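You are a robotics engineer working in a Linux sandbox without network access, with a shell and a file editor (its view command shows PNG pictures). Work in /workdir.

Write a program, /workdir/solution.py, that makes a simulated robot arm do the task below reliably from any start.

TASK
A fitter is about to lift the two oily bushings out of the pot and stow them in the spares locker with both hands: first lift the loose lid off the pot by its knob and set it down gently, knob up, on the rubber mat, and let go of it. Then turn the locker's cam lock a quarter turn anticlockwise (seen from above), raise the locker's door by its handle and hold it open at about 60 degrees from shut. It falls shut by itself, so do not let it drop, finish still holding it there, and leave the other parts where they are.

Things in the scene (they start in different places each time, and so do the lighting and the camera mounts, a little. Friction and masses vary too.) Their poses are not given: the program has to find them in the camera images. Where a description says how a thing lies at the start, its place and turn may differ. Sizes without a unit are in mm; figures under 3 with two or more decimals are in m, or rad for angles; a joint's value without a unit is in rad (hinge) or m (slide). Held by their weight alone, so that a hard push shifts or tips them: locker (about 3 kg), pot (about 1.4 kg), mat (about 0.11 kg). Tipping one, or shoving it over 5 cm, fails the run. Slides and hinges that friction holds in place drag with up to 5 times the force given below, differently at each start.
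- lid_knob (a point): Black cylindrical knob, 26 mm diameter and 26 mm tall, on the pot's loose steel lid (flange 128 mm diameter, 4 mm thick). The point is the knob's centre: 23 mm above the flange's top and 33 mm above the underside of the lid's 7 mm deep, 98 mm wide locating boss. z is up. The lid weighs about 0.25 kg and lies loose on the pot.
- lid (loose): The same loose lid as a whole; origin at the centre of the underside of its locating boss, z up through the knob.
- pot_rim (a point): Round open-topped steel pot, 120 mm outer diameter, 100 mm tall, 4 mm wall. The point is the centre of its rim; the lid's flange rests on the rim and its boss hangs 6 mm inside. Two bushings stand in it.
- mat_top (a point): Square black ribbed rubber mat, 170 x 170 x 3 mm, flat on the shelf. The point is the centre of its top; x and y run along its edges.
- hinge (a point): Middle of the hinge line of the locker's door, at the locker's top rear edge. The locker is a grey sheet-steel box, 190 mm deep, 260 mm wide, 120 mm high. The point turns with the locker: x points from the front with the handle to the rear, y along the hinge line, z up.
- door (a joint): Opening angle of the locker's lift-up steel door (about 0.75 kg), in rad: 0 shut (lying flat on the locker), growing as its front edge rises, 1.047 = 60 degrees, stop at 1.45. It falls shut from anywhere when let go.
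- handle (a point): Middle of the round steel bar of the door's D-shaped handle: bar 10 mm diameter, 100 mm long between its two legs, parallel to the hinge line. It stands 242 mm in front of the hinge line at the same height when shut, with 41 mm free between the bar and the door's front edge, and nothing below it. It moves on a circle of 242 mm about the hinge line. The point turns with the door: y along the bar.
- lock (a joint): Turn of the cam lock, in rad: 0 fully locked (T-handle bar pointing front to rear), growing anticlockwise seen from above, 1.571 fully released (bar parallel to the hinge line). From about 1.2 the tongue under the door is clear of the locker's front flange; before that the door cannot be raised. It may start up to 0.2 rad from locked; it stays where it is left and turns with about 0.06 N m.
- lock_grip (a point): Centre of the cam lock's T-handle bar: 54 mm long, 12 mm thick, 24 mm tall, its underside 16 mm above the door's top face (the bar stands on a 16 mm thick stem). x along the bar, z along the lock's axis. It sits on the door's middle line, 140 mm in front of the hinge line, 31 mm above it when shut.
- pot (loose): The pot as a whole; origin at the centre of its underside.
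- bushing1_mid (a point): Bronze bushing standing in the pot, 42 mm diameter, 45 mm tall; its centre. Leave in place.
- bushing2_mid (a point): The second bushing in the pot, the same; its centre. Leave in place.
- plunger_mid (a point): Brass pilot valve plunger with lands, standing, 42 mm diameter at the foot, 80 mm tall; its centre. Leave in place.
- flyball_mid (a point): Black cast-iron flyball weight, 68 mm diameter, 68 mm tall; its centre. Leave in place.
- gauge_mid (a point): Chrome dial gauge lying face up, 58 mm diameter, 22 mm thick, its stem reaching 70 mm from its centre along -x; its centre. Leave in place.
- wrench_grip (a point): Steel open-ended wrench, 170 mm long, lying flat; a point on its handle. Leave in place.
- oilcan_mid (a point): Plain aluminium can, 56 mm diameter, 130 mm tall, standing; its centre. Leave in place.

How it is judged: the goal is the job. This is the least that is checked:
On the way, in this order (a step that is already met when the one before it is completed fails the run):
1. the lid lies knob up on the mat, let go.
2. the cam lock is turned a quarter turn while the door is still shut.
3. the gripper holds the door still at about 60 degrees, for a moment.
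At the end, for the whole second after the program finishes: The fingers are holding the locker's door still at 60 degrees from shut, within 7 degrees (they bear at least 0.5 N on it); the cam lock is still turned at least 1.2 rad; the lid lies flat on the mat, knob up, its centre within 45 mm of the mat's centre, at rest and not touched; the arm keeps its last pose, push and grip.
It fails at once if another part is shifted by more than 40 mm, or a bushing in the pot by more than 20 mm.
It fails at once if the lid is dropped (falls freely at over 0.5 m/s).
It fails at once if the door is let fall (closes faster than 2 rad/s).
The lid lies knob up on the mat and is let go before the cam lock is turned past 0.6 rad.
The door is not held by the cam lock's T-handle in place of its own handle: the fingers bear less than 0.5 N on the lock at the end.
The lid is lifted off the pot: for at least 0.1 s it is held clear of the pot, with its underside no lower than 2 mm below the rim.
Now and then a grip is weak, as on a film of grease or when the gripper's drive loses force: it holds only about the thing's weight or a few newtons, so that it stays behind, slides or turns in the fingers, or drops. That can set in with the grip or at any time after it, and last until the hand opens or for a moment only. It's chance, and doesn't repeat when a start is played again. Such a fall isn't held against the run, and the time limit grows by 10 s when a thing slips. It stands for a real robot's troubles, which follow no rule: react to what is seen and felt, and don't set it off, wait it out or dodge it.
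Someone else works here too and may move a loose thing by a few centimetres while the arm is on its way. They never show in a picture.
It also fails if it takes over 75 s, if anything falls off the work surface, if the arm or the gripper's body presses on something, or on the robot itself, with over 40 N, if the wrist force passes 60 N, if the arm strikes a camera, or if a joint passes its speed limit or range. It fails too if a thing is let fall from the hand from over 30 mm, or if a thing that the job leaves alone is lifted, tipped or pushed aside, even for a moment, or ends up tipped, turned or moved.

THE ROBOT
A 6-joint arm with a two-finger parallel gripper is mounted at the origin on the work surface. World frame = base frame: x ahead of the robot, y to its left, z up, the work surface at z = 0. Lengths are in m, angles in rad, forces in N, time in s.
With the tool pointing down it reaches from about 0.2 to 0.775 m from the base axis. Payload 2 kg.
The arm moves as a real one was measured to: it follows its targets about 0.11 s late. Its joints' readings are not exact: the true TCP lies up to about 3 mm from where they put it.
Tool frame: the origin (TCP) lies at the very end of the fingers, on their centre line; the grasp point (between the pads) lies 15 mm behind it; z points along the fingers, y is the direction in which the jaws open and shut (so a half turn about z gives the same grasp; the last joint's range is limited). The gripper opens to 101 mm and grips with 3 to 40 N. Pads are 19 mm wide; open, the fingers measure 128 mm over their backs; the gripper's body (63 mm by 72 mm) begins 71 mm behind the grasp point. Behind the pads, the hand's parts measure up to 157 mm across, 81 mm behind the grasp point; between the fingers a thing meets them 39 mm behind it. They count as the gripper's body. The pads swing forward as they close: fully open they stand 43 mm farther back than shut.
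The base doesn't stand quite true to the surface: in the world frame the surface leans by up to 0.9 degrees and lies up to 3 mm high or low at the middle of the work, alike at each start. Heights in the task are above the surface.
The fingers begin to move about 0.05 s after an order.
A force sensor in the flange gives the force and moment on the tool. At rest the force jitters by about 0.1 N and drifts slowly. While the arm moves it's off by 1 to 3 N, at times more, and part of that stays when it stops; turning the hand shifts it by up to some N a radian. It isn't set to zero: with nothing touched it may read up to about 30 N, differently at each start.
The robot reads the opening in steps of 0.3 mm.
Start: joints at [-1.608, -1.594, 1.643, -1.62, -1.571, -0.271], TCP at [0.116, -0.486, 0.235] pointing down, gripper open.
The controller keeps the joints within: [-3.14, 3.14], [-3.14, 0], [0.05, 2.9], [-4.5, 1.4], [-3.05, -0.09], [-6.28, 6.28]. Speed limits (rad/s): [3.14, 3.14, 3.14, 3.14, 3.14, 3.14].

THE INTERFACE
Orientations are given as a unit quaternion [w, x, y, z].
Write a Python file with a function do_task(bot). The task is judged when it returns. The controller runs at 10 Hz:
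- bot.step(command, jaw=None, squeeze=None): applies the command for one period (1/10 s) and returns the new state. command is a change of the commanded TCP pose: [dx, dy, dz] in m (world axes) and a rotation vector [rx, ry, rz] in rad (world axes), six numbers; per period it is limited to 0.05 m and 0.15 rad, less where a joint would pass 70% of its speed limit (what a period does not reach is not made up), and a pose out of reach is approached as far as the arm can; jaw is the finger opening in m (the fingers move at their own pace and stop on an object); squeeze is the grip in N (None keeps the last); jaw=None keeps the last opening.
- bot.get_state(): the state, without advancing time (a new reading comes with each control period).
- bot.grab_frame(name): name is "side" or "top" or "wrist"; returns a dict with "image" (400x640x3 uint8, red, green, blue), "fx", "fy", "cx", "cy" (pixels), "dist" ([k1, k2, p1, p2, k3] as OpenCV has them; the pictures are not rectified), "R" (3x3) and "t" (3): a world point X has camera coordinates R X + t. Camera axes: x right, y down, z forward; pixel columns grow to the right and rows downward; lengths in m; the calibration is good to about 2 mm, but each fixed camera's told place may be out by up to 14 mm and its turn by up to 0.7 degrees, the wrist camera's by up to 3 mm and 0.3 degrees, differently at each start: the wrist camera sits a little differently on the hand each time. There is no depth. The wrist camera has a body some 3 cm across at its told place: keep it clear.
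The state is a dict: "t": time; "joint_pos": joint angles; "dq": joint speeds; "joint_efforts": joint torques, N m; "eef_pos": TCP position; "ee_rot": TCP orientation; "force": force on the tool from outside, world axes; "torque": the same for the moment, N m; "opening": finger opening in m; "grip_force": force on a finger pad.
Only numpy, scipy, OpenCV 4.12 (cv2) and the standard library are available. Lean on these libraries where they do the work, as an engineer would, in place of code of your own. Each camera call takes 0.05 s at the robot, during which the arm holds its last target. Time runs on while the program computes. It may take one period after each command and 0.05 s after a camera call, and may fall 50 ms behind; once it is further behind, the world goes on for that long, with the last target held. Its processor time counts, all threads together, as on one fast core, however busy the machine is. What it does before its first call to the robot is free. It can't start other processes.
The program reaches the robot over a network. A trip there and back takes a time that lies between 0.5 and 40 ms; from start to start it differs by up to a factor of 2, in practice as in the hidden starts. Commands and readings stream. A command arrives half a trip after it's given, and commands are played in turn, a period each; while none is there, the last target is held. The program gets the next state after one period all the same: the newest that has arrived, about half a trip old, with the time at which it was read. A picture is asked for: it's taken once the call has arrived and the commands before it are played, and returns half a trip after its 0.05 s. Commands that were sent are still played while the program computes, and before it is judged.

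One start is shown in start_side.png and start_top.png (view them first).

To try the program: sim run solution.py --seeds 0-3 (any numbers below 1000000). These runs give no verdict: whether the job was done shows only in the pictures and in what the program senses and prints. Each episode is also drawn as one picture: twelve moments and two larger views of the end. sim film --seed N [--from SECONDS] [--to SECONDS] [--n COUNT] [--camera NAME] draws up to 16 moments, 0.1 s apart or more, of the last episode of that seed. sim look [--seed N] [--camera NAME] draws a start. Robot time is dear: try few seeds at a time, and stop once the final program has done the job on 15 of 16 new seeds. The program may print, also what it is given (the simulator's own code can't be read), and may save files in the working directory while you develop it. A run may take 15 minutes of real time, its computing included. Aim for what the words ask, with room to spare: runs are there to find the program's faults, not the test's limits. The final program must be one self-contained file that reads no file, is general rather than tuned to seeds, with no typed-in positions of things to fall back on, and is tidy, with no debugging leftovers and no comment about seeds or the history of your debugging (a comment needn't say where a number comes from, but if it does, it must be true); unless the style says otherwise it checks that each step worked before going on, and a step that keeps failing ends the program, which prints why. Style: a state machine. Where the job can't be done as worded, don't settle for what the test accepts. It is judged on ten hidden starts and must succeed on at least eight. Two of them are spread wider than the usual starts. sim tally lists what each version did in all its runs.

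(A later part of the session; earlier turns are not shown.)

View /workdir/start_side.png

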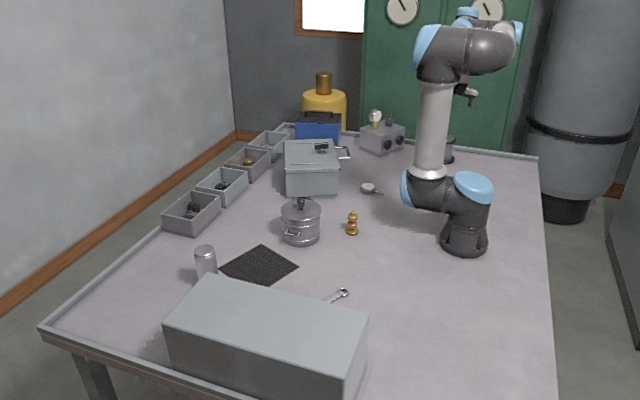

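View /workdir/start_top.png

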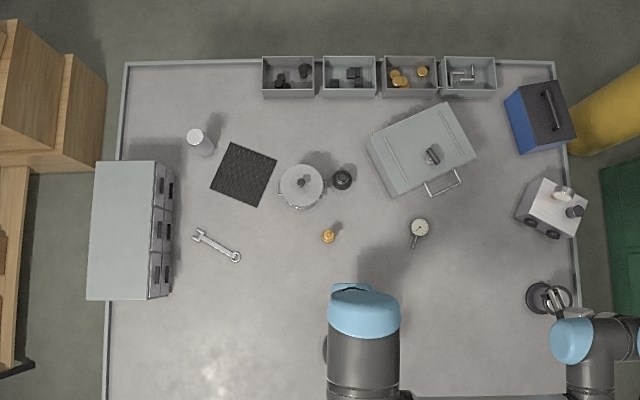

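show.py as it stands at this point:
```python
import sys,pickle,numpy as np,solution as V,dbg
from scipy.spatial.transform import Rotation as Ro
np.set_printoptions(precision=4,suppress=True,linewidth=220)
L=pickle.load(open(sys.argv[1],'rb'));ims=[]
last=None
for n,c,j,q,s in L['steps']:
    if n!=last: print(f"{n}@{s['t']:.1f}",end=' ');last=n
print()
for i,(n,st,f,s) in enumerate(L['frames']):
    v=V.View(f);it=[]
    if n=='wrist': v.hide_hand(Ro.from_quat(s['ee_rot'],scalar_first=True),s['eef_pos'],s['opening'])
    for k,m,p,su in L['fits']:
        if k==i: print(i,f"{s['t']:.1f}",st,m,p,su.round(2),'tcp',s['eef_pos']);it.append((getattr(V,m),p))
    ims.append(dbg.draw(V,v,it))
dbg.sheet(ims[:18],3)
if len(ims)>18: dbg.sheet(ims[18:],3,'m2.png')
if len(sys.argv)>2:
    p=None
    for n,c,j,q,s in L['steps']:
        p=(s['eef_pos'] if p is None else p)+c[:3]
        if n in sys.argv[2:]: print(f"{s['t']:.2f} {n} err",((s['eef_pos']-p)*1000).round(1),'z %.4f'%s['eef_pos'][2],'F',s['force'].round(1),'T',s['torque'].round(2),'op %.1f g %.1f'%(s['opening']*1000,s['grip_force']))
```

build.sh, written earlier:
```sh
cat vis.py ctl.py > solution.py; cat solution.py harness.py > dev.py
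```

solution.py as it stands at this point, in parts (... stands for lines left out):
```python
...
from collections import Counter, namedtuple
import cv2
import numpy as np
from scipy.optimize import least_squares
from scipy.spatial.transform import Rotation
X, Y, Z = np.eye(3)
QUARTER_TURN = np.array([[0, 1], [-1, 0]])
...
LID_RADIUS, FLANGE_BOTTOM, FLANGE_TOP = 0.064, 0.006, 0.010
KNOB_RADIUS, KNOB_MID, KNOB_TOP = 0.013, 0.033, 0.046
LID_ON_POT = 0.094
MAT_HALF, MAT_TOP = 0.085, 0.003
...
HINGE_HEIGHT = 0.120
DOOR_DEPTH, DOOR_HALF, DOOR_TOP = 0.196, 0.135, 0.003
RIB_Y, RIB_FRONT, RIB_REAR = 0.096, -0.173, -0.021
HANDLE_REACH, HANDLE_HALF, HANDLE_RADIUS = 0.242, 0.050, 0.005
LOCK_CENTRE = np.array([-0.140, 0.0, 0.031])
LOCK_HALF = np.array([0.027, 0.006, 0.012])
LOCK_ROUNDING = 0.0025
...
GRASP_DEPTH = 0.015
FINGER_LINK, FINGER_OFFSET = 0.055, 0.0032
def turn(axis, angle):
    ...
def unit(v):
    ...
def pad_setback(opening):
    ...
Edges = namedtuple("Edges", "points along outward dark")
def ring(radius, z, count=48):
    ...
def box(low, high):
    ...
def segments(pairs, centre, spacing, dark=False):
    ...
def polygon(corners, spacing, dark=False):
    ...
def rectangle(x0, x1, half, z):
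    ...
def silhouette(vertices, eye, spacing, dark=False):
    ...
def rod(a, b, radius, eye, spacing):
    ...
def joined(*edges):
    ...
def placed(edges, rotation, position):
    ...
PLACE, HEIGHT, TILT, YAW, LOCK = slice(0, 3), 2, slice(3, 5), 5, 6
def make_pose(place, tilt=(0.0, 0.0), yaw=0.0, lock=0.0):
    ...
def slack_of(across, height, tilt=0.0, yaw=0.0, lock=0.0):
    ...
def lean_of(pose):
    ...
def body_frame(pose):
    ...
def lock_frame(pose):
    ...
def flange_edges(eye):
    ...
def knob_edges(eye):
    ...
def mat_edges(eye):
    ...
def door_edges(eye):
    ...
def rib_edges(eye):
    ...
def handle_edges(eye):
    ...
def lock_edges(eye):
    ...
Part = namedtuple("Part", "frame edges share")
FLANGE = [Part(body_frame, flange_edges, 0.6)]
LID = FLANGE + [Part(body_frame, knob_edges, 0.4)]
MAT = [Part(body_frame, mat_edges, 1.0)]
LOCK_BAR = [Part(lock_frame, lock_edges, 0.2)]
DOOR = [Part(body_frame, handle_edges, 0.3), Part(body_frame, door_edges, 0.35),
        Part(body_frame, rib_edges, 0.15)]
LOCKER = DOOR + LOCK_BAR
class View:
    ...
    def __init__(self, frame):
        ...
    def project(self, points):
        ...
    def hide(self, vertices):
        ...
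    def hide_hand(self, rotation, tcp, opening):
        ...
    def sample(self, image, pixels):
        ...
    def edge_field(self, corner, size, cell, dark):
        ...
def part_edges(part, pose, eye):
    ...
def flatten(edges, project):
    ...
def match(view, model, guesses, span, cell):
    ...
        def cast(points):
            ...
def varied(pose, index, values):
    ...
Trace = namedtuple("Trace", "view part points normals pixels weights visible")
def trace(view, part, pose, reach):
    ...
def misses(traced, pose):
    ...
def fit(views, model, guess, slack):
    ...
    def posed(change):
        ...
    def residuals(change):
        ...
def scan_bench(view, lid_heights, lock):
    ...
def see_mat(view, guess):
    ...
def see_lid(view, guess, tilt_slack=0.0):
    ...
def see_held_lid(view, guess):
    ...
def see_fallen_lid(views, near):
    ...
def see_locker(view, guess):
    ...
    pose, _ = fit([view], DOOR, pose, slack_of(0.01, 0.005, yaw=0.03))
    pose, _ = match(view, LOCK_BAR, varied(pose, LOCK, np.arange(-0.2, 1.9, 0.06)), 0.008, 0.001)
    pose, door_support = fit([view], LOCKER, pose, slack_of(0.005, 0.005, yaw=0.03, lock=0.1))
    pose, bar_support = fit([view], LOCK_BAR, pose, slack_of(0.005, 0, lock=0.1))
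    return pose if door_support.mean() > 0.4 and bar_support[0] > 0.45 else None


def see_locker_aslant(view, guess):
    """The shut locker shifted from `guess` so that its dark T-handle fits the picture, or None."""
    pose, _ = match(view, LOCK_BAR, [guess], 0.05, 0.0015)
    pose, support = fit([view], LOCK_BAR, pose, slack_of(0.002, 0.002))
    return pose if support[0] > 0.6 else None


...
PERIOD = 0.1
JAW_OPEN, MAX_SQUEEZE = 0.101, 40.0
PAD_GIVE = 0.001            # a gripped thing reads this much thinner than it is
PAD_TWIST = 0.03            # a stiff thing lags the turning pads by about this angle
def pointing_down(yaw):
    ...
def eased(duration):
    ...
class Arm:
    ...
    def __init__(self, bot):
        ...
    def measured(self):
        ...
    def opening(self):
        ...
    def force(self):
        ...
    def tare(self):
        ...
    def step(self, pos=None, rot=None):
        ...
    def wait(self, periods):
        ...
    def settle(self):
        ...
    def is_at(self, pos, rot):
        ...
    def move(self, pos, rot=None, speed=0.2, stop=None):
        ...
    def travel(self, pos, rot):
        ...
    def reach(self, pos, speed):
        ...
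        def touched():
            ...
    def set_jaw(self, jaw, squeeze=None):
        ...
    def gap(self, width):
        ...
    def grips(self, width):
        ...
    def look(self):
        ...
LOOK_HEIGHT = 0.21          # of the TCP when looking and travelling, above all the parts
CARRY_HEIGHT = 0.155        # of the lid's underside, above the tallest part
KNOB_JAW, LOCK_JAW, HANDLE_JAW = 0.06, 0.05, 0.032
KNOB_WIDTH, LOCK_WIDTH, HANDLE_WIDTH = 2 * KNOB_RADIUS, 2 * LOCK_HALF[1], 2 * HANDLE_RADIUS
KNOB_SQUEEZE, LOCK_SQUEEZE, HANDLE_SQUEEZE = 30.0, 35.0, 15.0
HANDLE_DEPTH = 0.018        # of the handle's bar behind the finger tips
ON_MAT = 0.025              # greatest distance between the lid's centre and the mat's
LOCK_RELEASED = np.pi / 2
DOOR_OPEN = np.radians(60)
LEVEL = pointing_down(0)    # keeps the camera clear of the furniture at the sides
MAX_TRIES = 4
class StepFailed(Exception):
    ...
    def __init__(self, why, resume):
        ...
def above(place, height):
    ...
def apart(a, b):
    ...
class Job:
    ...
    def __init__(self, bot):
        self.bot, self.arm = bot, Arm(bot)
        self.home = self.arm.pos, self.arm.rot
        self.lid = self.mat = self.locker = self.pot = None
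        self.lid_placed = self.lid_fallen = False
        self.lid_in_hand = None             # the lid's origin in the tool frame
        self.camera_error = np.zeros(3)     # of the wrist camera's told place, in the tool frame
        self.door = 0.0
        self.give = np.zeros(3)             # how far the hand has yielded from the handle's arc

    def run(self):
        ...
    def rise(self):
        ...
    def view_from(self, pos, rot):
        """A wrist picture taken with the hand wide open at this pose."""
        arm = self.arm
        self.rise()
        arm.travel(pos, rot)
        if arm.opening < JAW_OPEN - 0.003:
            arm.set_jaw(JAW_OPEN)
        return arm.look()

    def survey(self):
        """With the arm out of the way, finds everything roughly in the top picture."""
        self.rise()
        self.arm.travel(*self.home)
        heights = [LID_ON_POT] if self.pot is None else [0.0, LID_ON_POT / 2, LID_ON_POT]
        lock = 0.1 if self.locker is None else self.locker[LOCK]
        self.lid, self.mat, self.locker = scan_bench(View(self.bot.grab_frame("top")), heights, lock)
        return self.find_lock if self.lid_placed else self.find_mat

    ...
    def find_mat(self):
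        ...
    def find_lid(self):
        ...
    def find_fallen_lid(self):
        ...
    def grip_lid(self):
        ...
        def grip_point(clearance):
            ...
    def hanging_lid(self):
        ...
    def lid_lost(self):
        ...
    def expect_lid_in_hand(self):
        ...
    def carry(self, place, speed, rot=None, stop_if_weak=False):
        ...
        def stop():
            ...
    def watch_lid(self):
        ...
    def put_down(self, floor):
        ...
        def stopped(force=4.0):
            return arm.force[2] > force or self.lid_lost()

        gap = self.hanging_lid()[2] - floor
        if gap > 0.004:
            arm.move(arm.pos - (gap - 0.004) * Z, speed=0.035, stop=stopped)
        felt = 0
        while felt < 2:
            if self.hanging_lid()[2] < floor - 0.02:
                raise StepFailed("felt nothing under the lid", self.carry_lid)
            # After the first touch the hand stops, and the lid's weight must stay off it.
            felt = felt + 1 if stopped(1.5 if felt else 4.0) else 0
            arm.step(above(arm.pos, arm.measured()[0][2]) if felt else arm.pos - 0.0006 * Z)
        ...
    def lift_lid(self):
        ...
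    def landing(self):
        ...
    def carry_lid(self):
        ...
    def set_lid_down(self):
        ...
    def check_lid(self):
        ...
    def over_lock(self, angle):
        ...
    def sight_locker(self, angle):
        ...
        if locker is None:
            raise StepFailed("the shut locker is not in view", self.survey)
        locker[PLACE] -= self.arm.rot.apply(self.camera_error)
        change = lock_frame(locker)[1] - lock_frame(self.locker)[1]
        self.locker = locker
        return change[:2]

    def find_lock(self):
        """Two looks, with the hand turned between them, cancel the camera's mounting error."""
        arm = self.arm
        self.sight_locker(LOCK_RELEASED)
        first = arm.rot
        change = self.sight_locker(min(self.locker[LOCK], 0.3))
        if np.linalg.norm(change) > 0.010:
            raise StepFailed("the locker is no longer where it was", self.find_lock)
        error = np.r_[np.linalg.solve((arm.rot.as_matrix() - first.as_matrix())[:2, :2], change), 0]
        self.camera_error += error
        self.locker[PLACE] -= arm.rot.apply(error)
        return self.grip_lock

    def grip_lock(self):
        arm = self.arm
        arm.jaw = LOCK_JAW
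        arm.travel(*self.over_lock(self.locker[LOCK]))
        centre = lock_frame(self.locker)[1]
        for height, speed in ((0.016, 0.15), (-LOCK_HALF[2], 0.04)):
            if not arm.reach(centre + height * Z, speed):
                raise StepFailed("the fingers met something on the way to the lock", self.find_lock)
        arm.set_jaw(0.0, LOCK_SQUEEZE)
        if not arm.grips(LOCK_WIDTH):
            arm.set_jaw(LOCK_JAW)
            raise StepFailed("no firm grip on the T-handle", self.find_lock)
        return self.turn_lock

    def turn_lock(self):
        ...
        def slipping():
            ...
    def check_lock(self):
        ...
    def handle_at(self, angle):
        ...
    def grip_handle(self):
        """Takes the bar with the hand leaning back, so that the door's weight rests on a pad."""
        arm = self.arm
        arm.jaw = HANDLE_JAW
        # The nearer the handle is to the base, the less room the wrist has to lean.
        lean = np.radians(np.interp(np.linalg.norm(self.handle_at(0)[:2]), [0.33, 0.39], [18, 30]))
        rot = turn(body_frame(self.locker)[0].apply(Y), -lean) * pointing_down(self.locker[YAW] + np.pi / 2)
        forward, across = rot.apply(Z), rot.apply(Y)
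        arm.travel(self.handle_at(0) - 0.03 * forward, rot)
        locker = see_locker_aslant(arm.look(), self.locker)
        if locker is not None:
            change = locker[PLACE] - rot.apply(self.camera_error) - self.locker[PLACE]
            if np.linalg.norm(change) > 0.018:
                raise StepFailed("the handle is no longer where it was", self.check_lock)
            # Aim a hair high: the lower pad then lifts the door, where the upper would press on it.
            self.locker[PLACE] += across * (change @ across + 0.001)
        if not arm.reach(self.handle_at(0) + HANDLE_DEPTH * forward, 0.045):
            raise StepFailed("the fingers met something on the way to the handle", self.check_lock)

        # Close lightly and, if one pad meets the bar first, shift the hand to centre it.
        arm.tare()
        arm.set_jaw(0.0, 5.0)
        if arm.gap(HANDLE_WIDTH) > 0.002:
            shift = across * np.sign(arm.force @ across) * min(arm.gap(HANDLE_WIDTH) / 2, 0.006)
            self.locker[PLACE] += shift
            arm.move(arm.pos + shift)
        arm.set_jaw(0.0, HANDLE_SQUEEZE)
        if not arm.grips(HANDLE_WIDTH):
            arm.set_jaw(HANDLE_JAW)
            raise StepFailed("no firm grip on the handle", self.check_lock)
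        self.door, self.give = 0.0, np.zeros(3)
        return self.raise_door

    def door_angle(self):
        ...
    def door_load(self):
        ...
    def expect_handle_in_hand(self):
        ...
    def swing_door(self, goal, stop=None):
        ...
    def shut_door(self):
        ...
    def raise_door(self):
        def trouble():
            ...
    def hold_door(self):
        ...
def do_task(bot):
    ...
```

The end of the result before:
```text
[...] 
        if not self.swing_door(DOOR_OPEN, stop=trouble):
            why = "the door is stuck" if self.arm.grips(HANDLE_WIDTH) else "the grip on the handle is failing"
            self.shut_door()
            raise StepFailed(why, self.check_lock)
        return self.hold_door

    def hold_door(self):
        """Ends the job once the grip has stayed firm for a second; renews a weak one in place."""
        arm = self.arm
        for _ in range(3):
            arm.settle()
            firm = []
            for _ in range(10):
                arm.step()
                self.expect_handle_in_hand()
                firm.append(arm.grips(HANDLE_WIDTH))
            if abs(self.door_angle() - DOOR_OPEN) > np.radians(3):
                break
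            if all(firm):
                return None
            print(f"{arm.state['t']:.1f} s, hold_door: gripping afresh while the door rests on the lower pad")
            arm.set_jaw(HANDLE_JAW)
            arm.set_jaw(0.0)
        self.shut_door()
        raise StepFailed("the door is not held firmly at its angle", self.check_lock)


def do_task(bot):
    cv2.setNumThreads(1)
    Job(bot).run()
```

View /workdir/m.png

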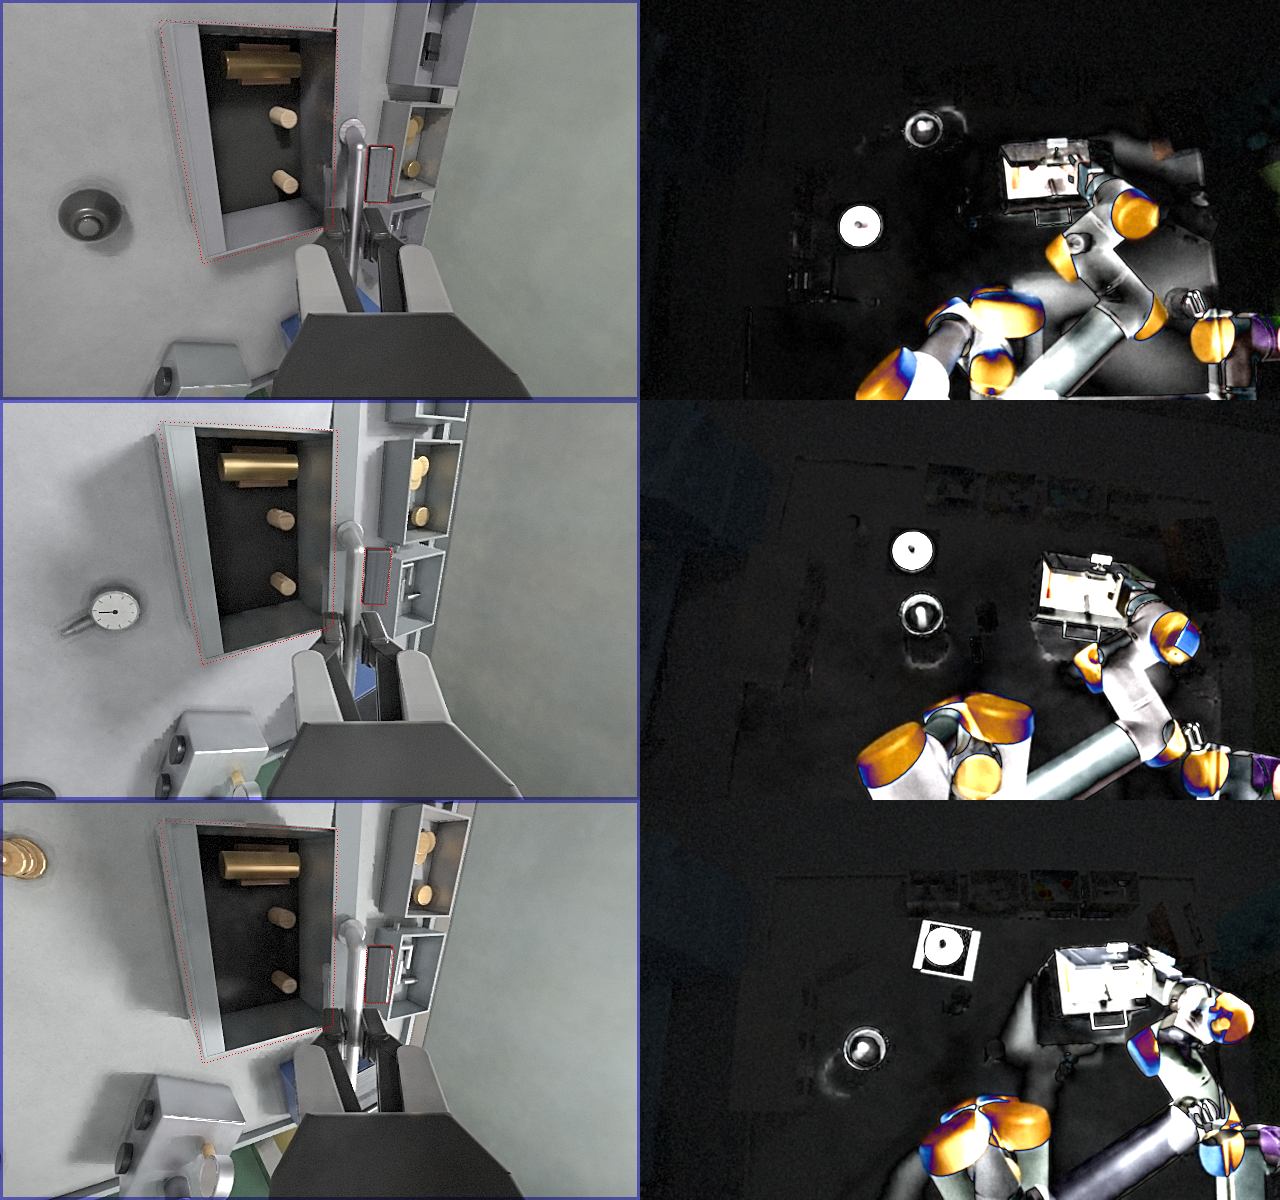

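```bash
cd /workdir; python3 - <<'E'
s=open('ctl.py').read()
def rep(a,b):
    global s
    assert s.count(a)==1,a
    s=s.replace(a,b)
rep("def see_locker_aslant(view, guess):","def see_locker_close_up(view, guess):")
rep("        self.home = self.arm.pos, self.arm.rot\n","        self.home = self.arm.pos\n")
rep("""        self.rise()
        self.arm.travel(*self.home)
""","""        if apart(self.arm.pos, self.home) > 0.01:
            self.rise()
            self.arm.travel(self.home, LEVEL)
""")
rep("""    def find_lock(self):""",'''    def locker_shift(self):
        """How far the locker is from where it was expected, by a close look; None if unclear."""
        locker = see_locker_close_up(self.arm.look(), self.locker)
        if locker is None:
            return None
        return locker[PLACE] - self.arm.rot.apply(self.camera_error) - self.locker[PLACE]

    def find_lock(self):''')
rep('''        for height, speed in ((0.016, 0.15), (-LOCK_HALF[2], 0.04)):
            if not arm.reach(centre + height * Z, speed):
                raise StepFailed("the fingers met something on the way to the lock", self.find_lock)
''','''        for height, speed in ((0.016, 0.15), (-LOCK_HALF[2], 0.04)):
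            if not arm.reach(centre + height * Z, speed):
                raise StepFailed("the fingers met something on the way to the lock", self.find_lock)
            shift = self.locker_shift()
            if shift is not None and np.linalg.norm(shift[:2]) > 0.008:
                raise StepFailed("the lock is no longer where it was", self.find_lock)
''')
rep('''        locker = see_locker_aslant(arm.look(), self.locker)
        if locker is not None:
            change = locker[PLACE] - rot.apply(self.camera_error) - self.locker[PLACE]
            if np.linalg.norm(change) > 0.018:''','''        shift = self.locker_shift()
        if shift is not None:
            if np.linalg.norm(shift) > 0.014:''')
rep("(change @ across + 0.001)","(shift @ across + 0.001)")
open('ctl.py','w').write(s)
E
sh build.sh; awk 'length>120' solution.py; sim run dev.py --seeds 8-9 | tee out.txt; for f in $(grep -o 'data/run_[0-9]*.pklx*' out.txt); do python3 show.py $f | grep -E "_lock.*LOCK_BAR|handle LOCK"; done
```

```text
seed 8: ran (39.24 s, 1.96 s of it while the program computed)
  peaks (forces smoothed over 0.04 s; joint_speed as a share of its limit): {'wrist_N': 17.07, 'joint_speed': 0.58}; upsets: ['mat was moved 16 mm at 10.4 s']
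  printed:
    Done: lid 1 mm from the mat's centre, lock at 1.58 rad, door held at 60 degrees.
    data/run_225316471.pkl
seed 9: ran (40.47 s, 1.91 s of it while the program computed)
  peaks (forces smoothed over 0.04 s; joint_speed as a share of its limit): {'wrist_N': 17.13, 'joint_speed': 0.58}; upsets: ['mat was moved 22 mm at 11.2 s']
  printed:
    Done: lid 1 mm from the mat's centre, lock at 1.58 rad, door held at 60 degrees.
    data/run_225317172.pkl
seed 8 drawn, picture: /workdir/pics/film_13_8.png
seed 9 drawn, picture: /workdir/pics/film_13_9.png
2 run
9 19.5 find_lock LOCK_BAR [ 0.6623 -0.2641  0.1152  0.      0.     -0.2381  0.0819] [1.] tcp [ 0.5271 -0.2349  0.21  ]
10 21.8 find_lock LOCK_BAR [ 0.663  -0.2619  0.1146  0.      0.     -0.232   0.0753] [1.] tcp [ 0.5262 -0.2311  0.21  ]
11 22.9 grip_lock LOCK_BAR [ 0.6631 -0.2614  0.1147  0.      0.     -0.232   0.0753] [0.75] tcp [ 0.5272 -0.2306  0.1616]
12 24.0 grip_lock LOCK_BAR [ 0.664  -0.2609  0.1157  0.      0.     -0.232   0.0753] [0.78] tcp [ 0.5272 -0.2307  0.1336]
13 29.1 check_lock LOCK_BAR [ 0.6624 -0.2644  0.1145  0.      0.     -0.2382  1.5842] [1.] tcp [ 0.5273 -0.2307  0.21  ]
14 30.7 grip_handle LOCK_BAR [ 0.6605 -0.2642  0.1154  0.      0.     -0.2382  1.5842] [0.96] tcp [ 0.4137 -0.2034  0.1405]
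9 21.0 find_lock LOCK_BAR [ 0.6948 -0.1297  0.1174  0.      0.      0.3529  0.1853] [0.96] tcp [ 0.5724 -0.1719  0.21  ]
10 23.1 find_lock LOCK_BAR [ 0.6952 -0.13    0.1157  0.      0.      0.3652  0.1764] [1.] tcp [ 0.5634 -0.1781  0.21  ]
11 24.7 grip_lock LOCK_BAR [ 0.6949 -0.1297  0.1158  0.      0.      0.3652  0.1764] [0.71] tcp [ 0.5627 -0.1797  0.1627]
12 25.7 grip_lock LOCK_BAR [ 0.6949 -0.1296  0.1152  0.      0.      0.3652  0.1764] [0.69] tcp [ 0.5627 -0.1797  0.1347]
13 30.3 check_lock LOCK_BAR [ 0.6937 -0.1287  0.1173  0.      0.      0.3606  1.5755] [0.92] tcp [ 0.5628 -0.1797  0.2101]
14 31.9 grip_handle LOCK_BAR [ 0.6897 -0.1295  0.1169  0.      0.      0.3606  1.5755] [1.] tcp [ 0.4526 -0.2211  0.1433]
```

```bash
cd /workdir; python3 summ.py data/run_225316471.pkl data/run_225317172.pkl | grep -E "grip_lid|=="; python3 show.py data/run_225316471.pkl grip_lock grip_handle | grep -E "err" | awk '$NF>0'; python3 show.py data/run_225317172.pkl grip_lock grip_handle | grep -E "err" | awk '$NF>0'
```

```text
== data/run_225316471.pkl T 37.7 selfclear 0.138
   grip_lid 2N set_lid_down 17N grip_lock 9N turn_end 3N grip_handle 5N raise_door 7N hold_door 5N | end op 9.0 g 13.5
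== data/run_225317172.pkl T 39.0 selfclear 0.169
   grip_lid 3N set_lid_down 16N grip_lock 5N turn_end 2N grip_handle 7N raise_door 7N hold_door 5N | end op 9.0 g 13.9
24.48 grip_lock err [-0.3  0.1  0.1] z 0.1337 F [ 1.4  3.7 13.6] T [ 1.28  1.13 -0.  ] op 11.0 g 30.6
24.58 grip_lock err [-0.3  0.1  0.2] z 0.1338 F [ 3.4  3.  11.4] T [ 1.04  0.52 -0.01] op 11.0 g 30.4
32.33 grip_handle err [-0.6 -0.1 -0.1] z 0.0987 F [2.4 6.8 8.4] T [ 0.26  1.51 -0.01] op 9.5 g 6.1
32.43 grip_handle err [-0.6 -0.1 -0.1] z 0.0987 F [2.4 6.5 8.6] T [0.27 1.49 0.  ] op 9.5 g 6.1
32.53 grip_handle err [-0.6 -0.1 -0.1] z 0.0987 F [ 0.2  7.9 10.3] T [0.51 1.77 0.1 ] op 9.0 g 15.1
32.63 grip_handle err [-0.5 -0.1 -0.1] z 0.0987 F [ 0.2  7.9 10.4] T [0.48 1.78 0.09] op 9.0 g 15.1
32.73 grip_handle err [-0.5 -0.1 -0.1] z 0.0987 F [ 0.4  7.9 10.6] T [0.49 1.76 0.07] op 9.0 g 15.0
26.12 grip_lock err [-0.4  0.   0.3] z 0.1349 F [-9.1  1.7 -2.8] T [ 0.61  0.82 -0.01] op 10.7 g 30.3
26.22 grip_lock err [-0.4  0.   0.3] z 0.1349 F [-8.6  1.5 -1.5] T [0.53 0.57 0.01] op 11.0 g 30.5
33.58 grip_handle err [0.1 0.  0.5] z 0.1008 F [-5.2  0.2 -3.1] T [ 0.67 -0.67  0.03] op 9.5 g 5.6
33.67 grip_handle err [0.1 0.1 0.5] z 0.1008 F [-5.1  0.3 -3.1] T [ 0.61 -0.65 -0.01] op 9.5 g 5.6
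33.77 grip_handle err [0.1 0.  0.6] z 0.1009 F [-7.5  0.5 -0.3] T [ 0.92 -0.39  0.21] op 9.0 g 15.6
33.88 grip_handle err [0.1 0.  0.7] z 0.1009 F [-7.6  0.8 -0.5] T [ 0.91 -0.41  0.23] op 9.0 g 15.5
33.98 grip_handle err [0.1 0.  0.6] z 0.1009 F [-7.7  0.5 -0.6] T [ 0.91 -0.4   0.22] op 9.0 g 15.5
```

```bash
cd /workdir; sed -i 's/arm.pos - 0.0006 \* Z/arm.pos - 0.0004 * Z/' ctl.py; sh build.sh; md5sum solution.py; sim run solution.py --seeds 2000-2003 | tee f1.txt; sim run solution.py --seeds 2004-2007 | tee f2.txt
```

```text
906c2feacb4807aed856b36f06316392  solution.py
seed 2000: ran (38.52 s, 1.82 s of it while the program computed)
  peaks (forces smoothed over 0.04 s; joint_speed as a share of its limit): {'wrist_N': 12.06, 'joint_speed': 0.58}; upsets: ['mat was moved 18 mm at 3.3 s']
  printed:
    Done: lid 2 mm from the mat's centre, lock at 1.58 rad, door held at 60 degrees.
seed 2001: ran (40.0 s, 1.86 s of it while the program computed)
  peaks (forces smoothed over 0.04 s; joint_speed as a share of its limit): {'wrist_N': 9.73, 'joint_speed': 0.6}
  printed:
    Done: lid 1 mm from the mat's centre, lock at 1.57 rad, door held at 60 degrees.
seed 2002: ran (39.05 s, 1.81 s of it while the program computed)
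  peaks (forces smoothed over 0.04 s; joint_speed as a share of its limit): {'wrist_N': 6.69, 'joint_speed': 0.57}
  printed:
    Done: lid 1 mm from the mat's centre, lock at 1.58 rad, door held at 60 degrees.
seed 2003: ran (39.56 s, 1.83 s of it while the program computed)
  peaks (forces smoothed over 0.04 s; joint_speed as a share of its limit): {'wrist_N': 9.74, 'joint_speed': 0.59}
  printed:
    Done: lid 1 mm from the mat's centre, lock at 1.56 rad, door held at 60 degrees.
seed 2000 drawn, picture: /workdir/pics/film_17_2000.png
seed 2001 drawn, picture: /workdir/pics/film_17_2001.png
seed 2002 drawn, picture: /workdir/pics/film_17_2002.png
seed 2003 drawn, picture: /workdir/pics/film_17_2003.png
4 run
seed 2004: ran (40.59 s, 1.77 s of it while the program computed)
  peaks (forces smoothed over 0.04 s; joint_speed as a share of its limit): {'wrist_N': 10.12, 'joint_speed': 0.58}; upsets: ['mat was moved 35 mm at 3.7 s']
  printed:
    Done: lid 2 mm from the mat's centre, lock at 1.57 rad, door held at 60 degrees.
seed 2005: ran (39.75 s, 1.88 s of it while the program computed)
  peaks (forces smoothed over 0.04 s; joint_speed as a share of its limit): {'wrist_N': 10.69, 'joint_speed': 0.58}; upsets: ['mat was moved 27 mm at 10.6 s']
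  printed:
    Done: lid 1 mm from the mat's centre, lock at 1.57 rad, door held at 60 degrees.
seed 2006: ran (40.02 s, 1.79 s of it while the program computed)
  peaks (forces smoothed over 0.04 s; joint_speed as a share of its limit): {'wrist_N': 8.23, 'joint_speed': 0.6}; upsets: ['mat was moved 24 mm at 4.0 s']
  printed:
    Done: lid 1 mm from the mat's centre, lock at 1.58 rad, door held at 60 degrees.
seed 2007: ran (39.2 s, 1.79 s of it while the program computed)
  peaks (forces smoothed over 0.04 s; joint_speed as a share of its limit): {'wrist_N': 15.41, 'joint_speed': 0.59}; upsets: ['mat was moved 34 mm at 3.7 s']
  printed:
    Done: lid 2 mm from the mat's centre, lock at 1.58 rad, door held at 60 degrees.
seed 2004 drawn, picture: /workdir/pics/film_21_2004.png
seed 2005 drawn, picture: /workdir/pics/film_21_2005.png
seed 2006 drawn, picture: /workdir/pics/film_21_2006.png
seed 2007 drawn, picture: /workdir/pics/film_21_2007.png
4 run
```

```bash
cd /workdir; sim run solution.py --seeds 2008-2011 | tee f3.txt; sim run solution.py --seeds 2012-2015 | tee f4.txt; python3 - <<'E'
import cv2,numpy as np,re,dbg
ps=[p for f in '1234' for p in re.findall(r'/workdir/pics/film\S+png',open(f'f{f}.txt').read())]
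ims=[cv2.imread(p)[675:] for p in ps]
ims=[np.hstack([i[30:330,90:420],i[70:370,680:1170]]) for i in ims]
dbg.sheet(ims[:8],2);dbg.sheet(ims[8:],2,'m2.png')
E
```

View /workdir/m.png

View /workdir/m2.png

```text
seed 2008: ran (37.18 s, 1.75 s of it while the program computed)
  peaks (forces smoothed over 0.04 s; joint_speed as a share of its limit): {'wrist_N': 11.99, 'joint_speed': 0.56}
  printed:
    Done: lid 2 mm from the mat's centre, lock at 1.58 rad, door held at 60 degrees.
seed 2009: ran (47.69 s, 1.75 s of it while the program computed)
  peaks (forces smoothed over 0.04 s; joint_speed as a share of its limit): {'wrist_N': 8.2, 'joint_speed': 0.62}; upsets: ['mat was moved 31 mm at 4.3 s']
  printed:
    13.2 s, lift_lid: the grip on the lid was failing, so it was put back
    Done: lid 1 mm from the mat's centre, lock at 1.58 rad, door held at 60 degrees.
seed 2010: ran (39.35 s, 1.86 s of it while the program computed)
  peaks (forces smoothed over 0.04 s; joint_speed as a share of its limit): {'wrist_N': 10.67, 'joint_speed': 0.58}
  printed:
    Done: lid 2 mm from the mat's centre, lock at 1.58 rad, door held at 60 degrees.
seed 2011: ran (40.02 s, 1.85 s of it while the program computed)
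  peaks (forces smoothed over 0.04 s; joint_speed as a share of its limit): {'wrist_N': 9.89, 'joint_speed': 0.61}; upsets: ['mat was moved 30 mm at 7.4 s']
  printed:
    Done: lid 14 mm from the mat's centre, lock at 1.58 rad, door held at 60 degrees.
seed 2008 drawn, picture: /workdir/pics/film_25_2008.png
seed 2009 drawn, picture: /workdir/pics/film_25_2009.png
seed 2010 drawn, picture: /workdir/pics/film_25_2010.png
seed 2011 drawn, picture: /workdir/pics/film_25_2011.png
4 run
seed 2012: ran (39.82 s, 1.84 s of it while the program computed)
  peaks (forces smoothed over 0.04 s; joint_speed as a share of its limit): {'wrist_N': 11.17, 'joint_speed': 0.62}
  printed:
    Done: lid 2 mm from the mat's centre, lock at 1.57 rad, door held at 60 degrees.
seed 2013: ran (40.79 s, 1.85 s of it while the program computed)
  peaks (forces smoothed over 0.04 s; joint_speed as a share of its limit): {'wrist_N': 8.65, 'joint_speed': 0.59}; upsets: ['mat was moved 24 mm at 3.9 s']
  printed:
    Done: lid 2 mm from the mat's centre, lock at 1.58 rad, door held at 60 degrees.
seed 2014: ran (39.86 s, 1.83 s of it while the program computed)
  peaks (forces smoothed over 0.04 s; joint_speed as a share of its limit): {'wrist_N': 13.11, 'joint_speed': 0.6}; upsets: ['mat was moved 28 mm at 3.8 s']
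  printed:
    Done: lid 2 mm from the mat's centre, lock at 1.56 rad, door held at 60 degrees.
seed 2015: ran (39.45 s, 1.82 s of it while the program computed)
  peaks (forces smoothed over 0.04 s; joint_speed as a share of its limit): {'wrist_N': 14.46, 'joint_speed': 0.53}; upsets: ['mat was moved 31 mm at 3.9 s']
  printed:
    Done: lid 2 mm from the mat's centre, lock at 1.65 rad, door held at 60 degrees.
seed 2012 drawn, picture: /workdir/pics/film_29_2012.png
seed 2013 drawn, picture: /workdir/pics/film_29_2013.png
seed 2014 drawn, picture: /workdir/pics/film_29_2014.png
seed 2015 drawn, picture: /workdir/pics/film_29_2015.png
4 run
```

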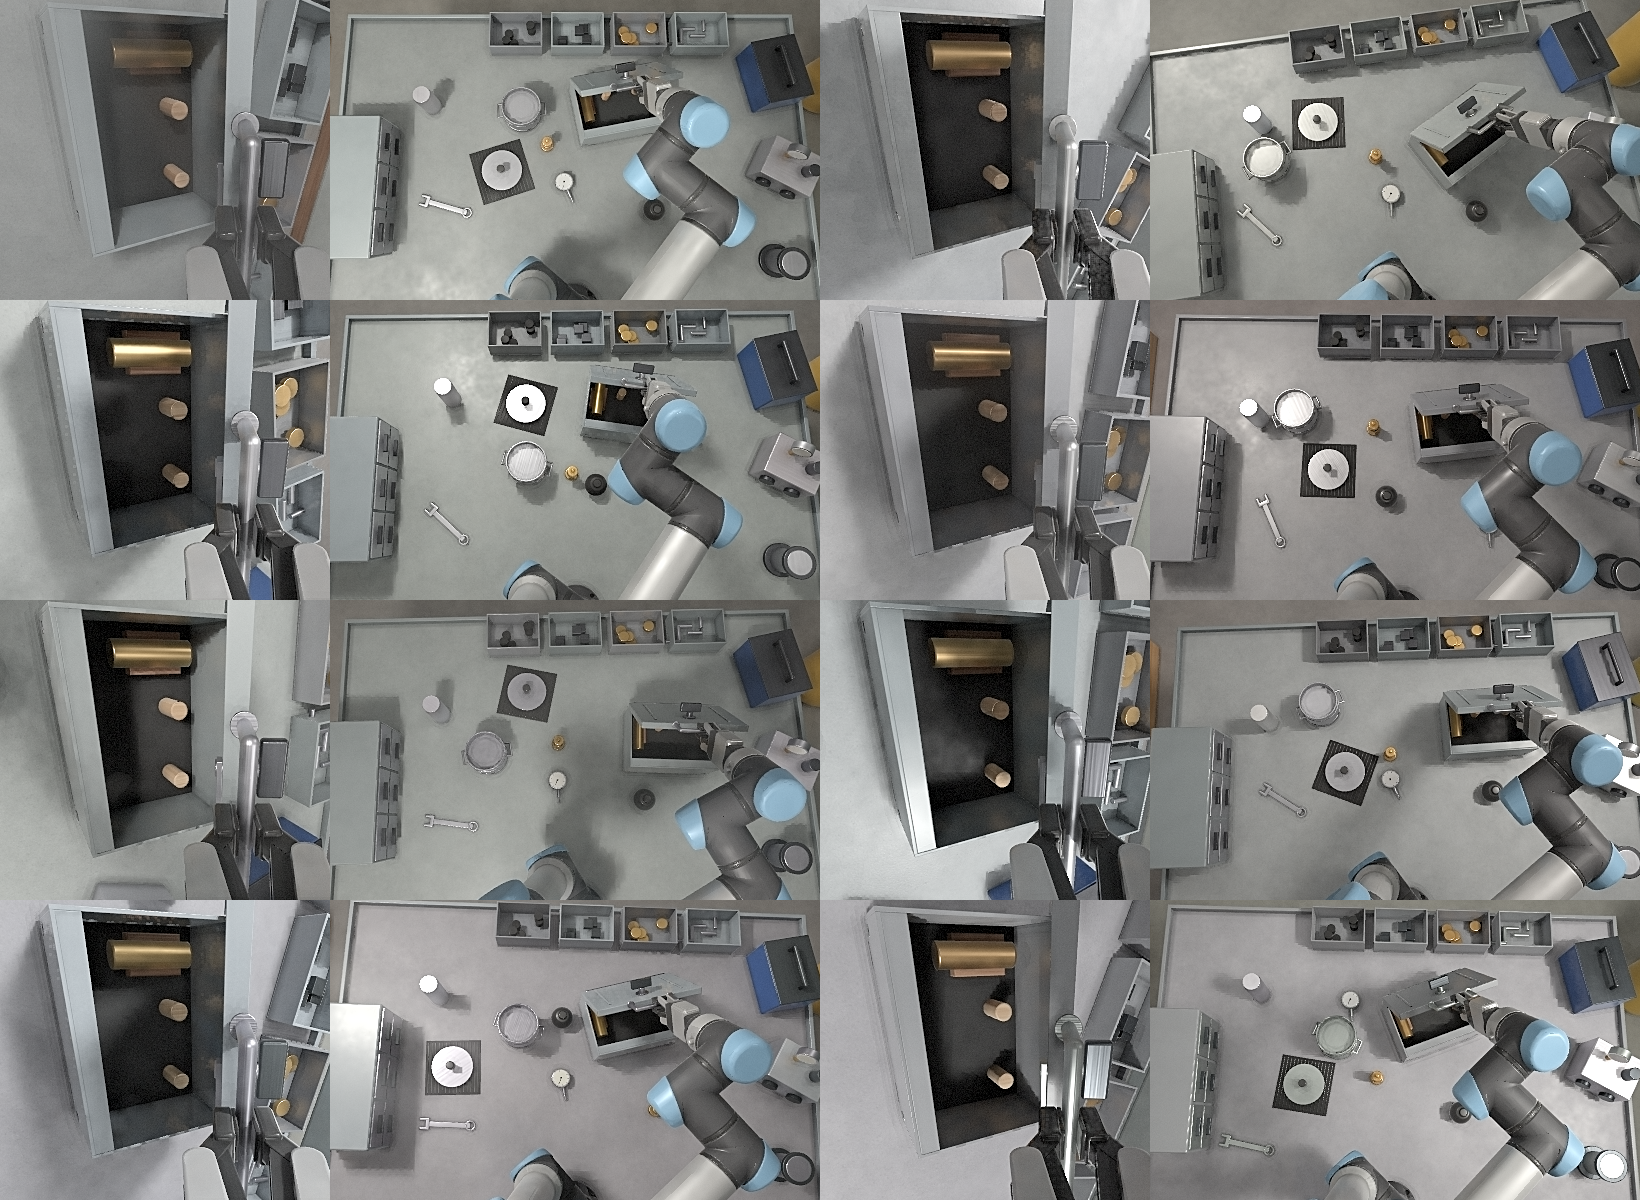

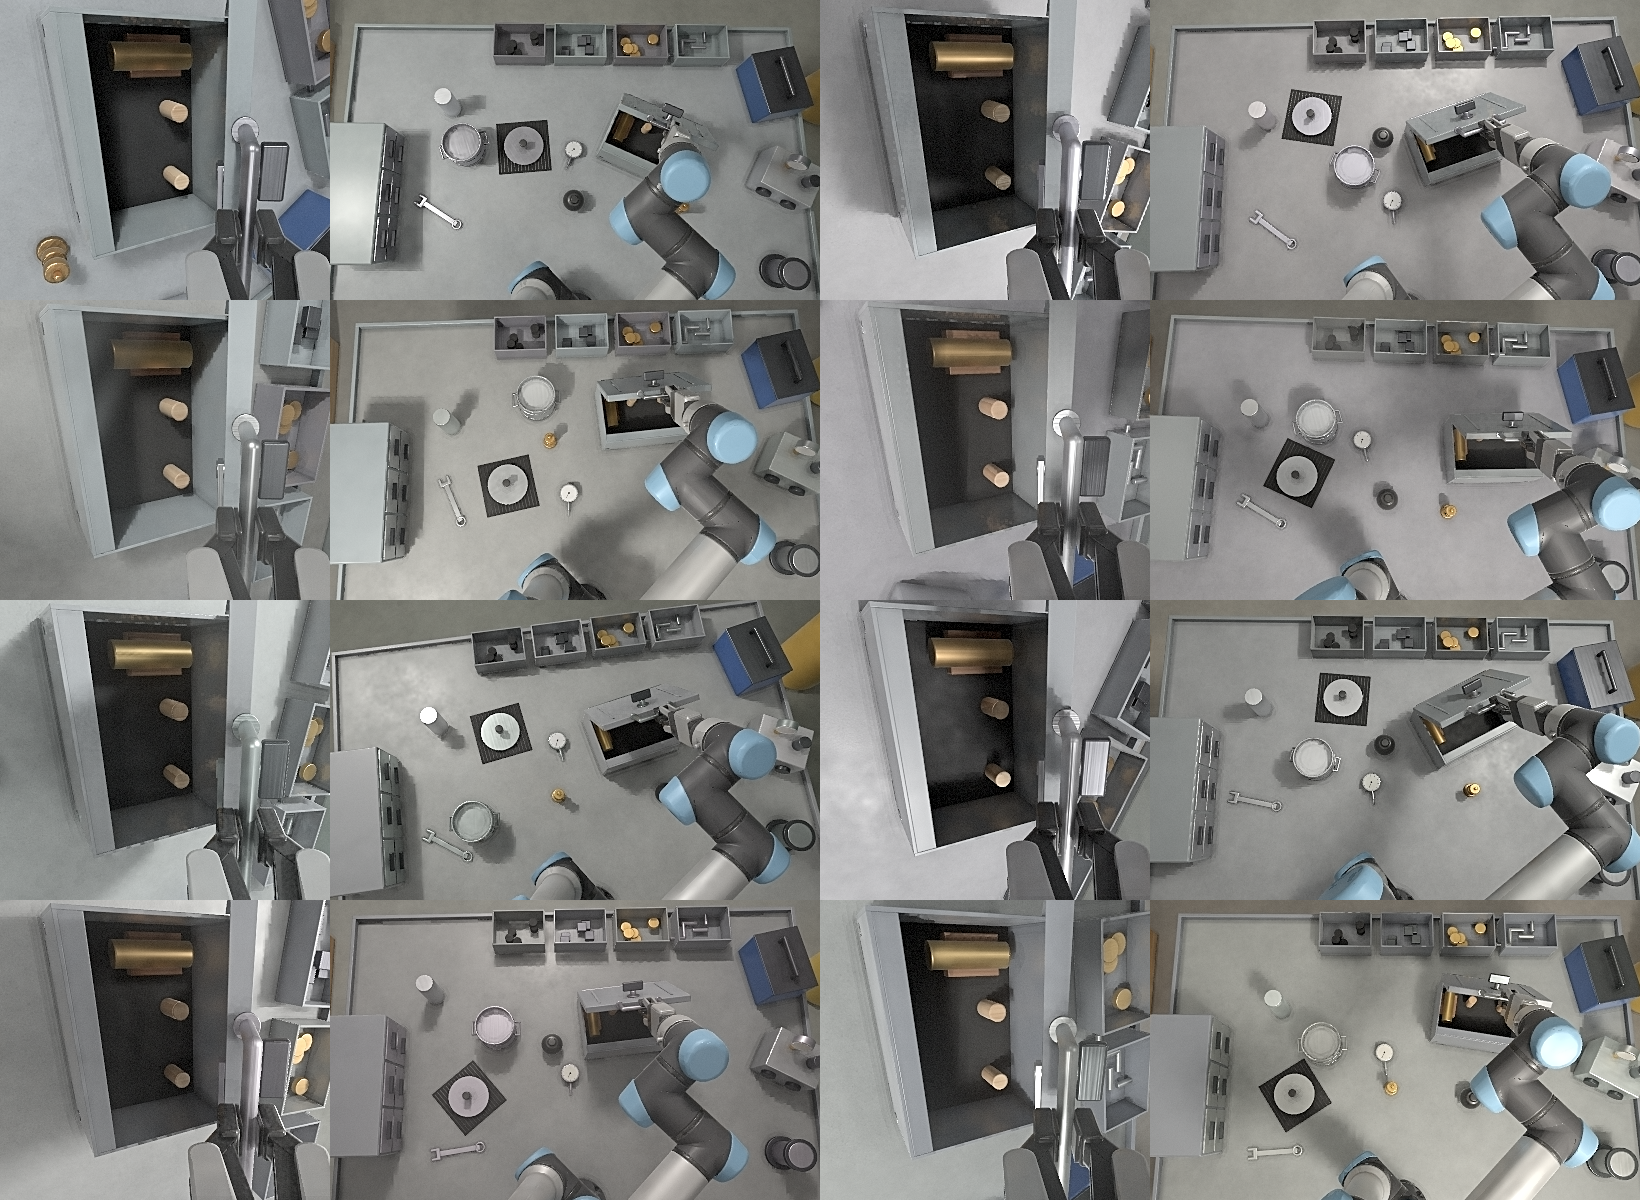

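```bash
cd /workdir; md5sum solution.py; grep -nE "seed|pickle|open\(|^import|^from" solution.py; wc -l solution.py; sim tally
```

```text
906c2feacb4807aed856b36f06316392  solution.py
6:from collections import Counter, namedtuple
8:import cv2
9:import numpy as np
10:from scipy.optimize import least_squares
11:from scipy.spatial.transform import Rotation
1010 solution.py
version 1, probe0.py: 1 runs, on seeds 0; peak wrist force 0 N, highest fall 0 mm, largest shift of a thing to be left alone 0 mm
version 2, probe1.py: 1 runs, on seeds 0; peak wrist force 2 N, highest fall 0 mm, largest shift of a thing to be left alone 0 mm
version 3, dev.py: 1 runs, on seeds 0; peak wrist force 14 N, highest fall 0 mm, largest shift of a thing to be left alone 0 mm
version 4, dev.py: 4 runs, on seeds 1-4; peak wrist force 19 N, highest fall 0 mm, largest shift of a thing to be left alone 0 mm
version 5, dev_fake.py: 1 runs, on seeds 5; peak wrist force 23 N, highest fall 0 mm, largest shift of a thing to be left alone 0 mm
version 6, dev_drop.py: 1 runs, on seeds 6; peak wrist force 65 N, highest fall 38 mm, largest shift of a thing to be left alone 0 mm
version 7, dev_drop_0.022.py: 1 runs, on seeds 7; peak wrist force 8 N, highest fall 37 mm, largest shift of a thing to be left alone 0 mm
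version 8, dev_drop_0.13.py: 1 runs, on seeds 117; peak wrist force 8 N, highest fall 107 mm, largest shift of a thing to be left alone 0 mm
version 9, dev.py: 2 runs, on seeds 8-9; peak wrist force 17 N, highest fall 0 mm, largest shift of a thing to be left alone 0 mm
version 10, solution.py as it stands: 16 runs, on seeds 2000-2015; peak wrist force 15 N, highest fall 0 mm, largest shift of a thing to be left alone 0 mm
```

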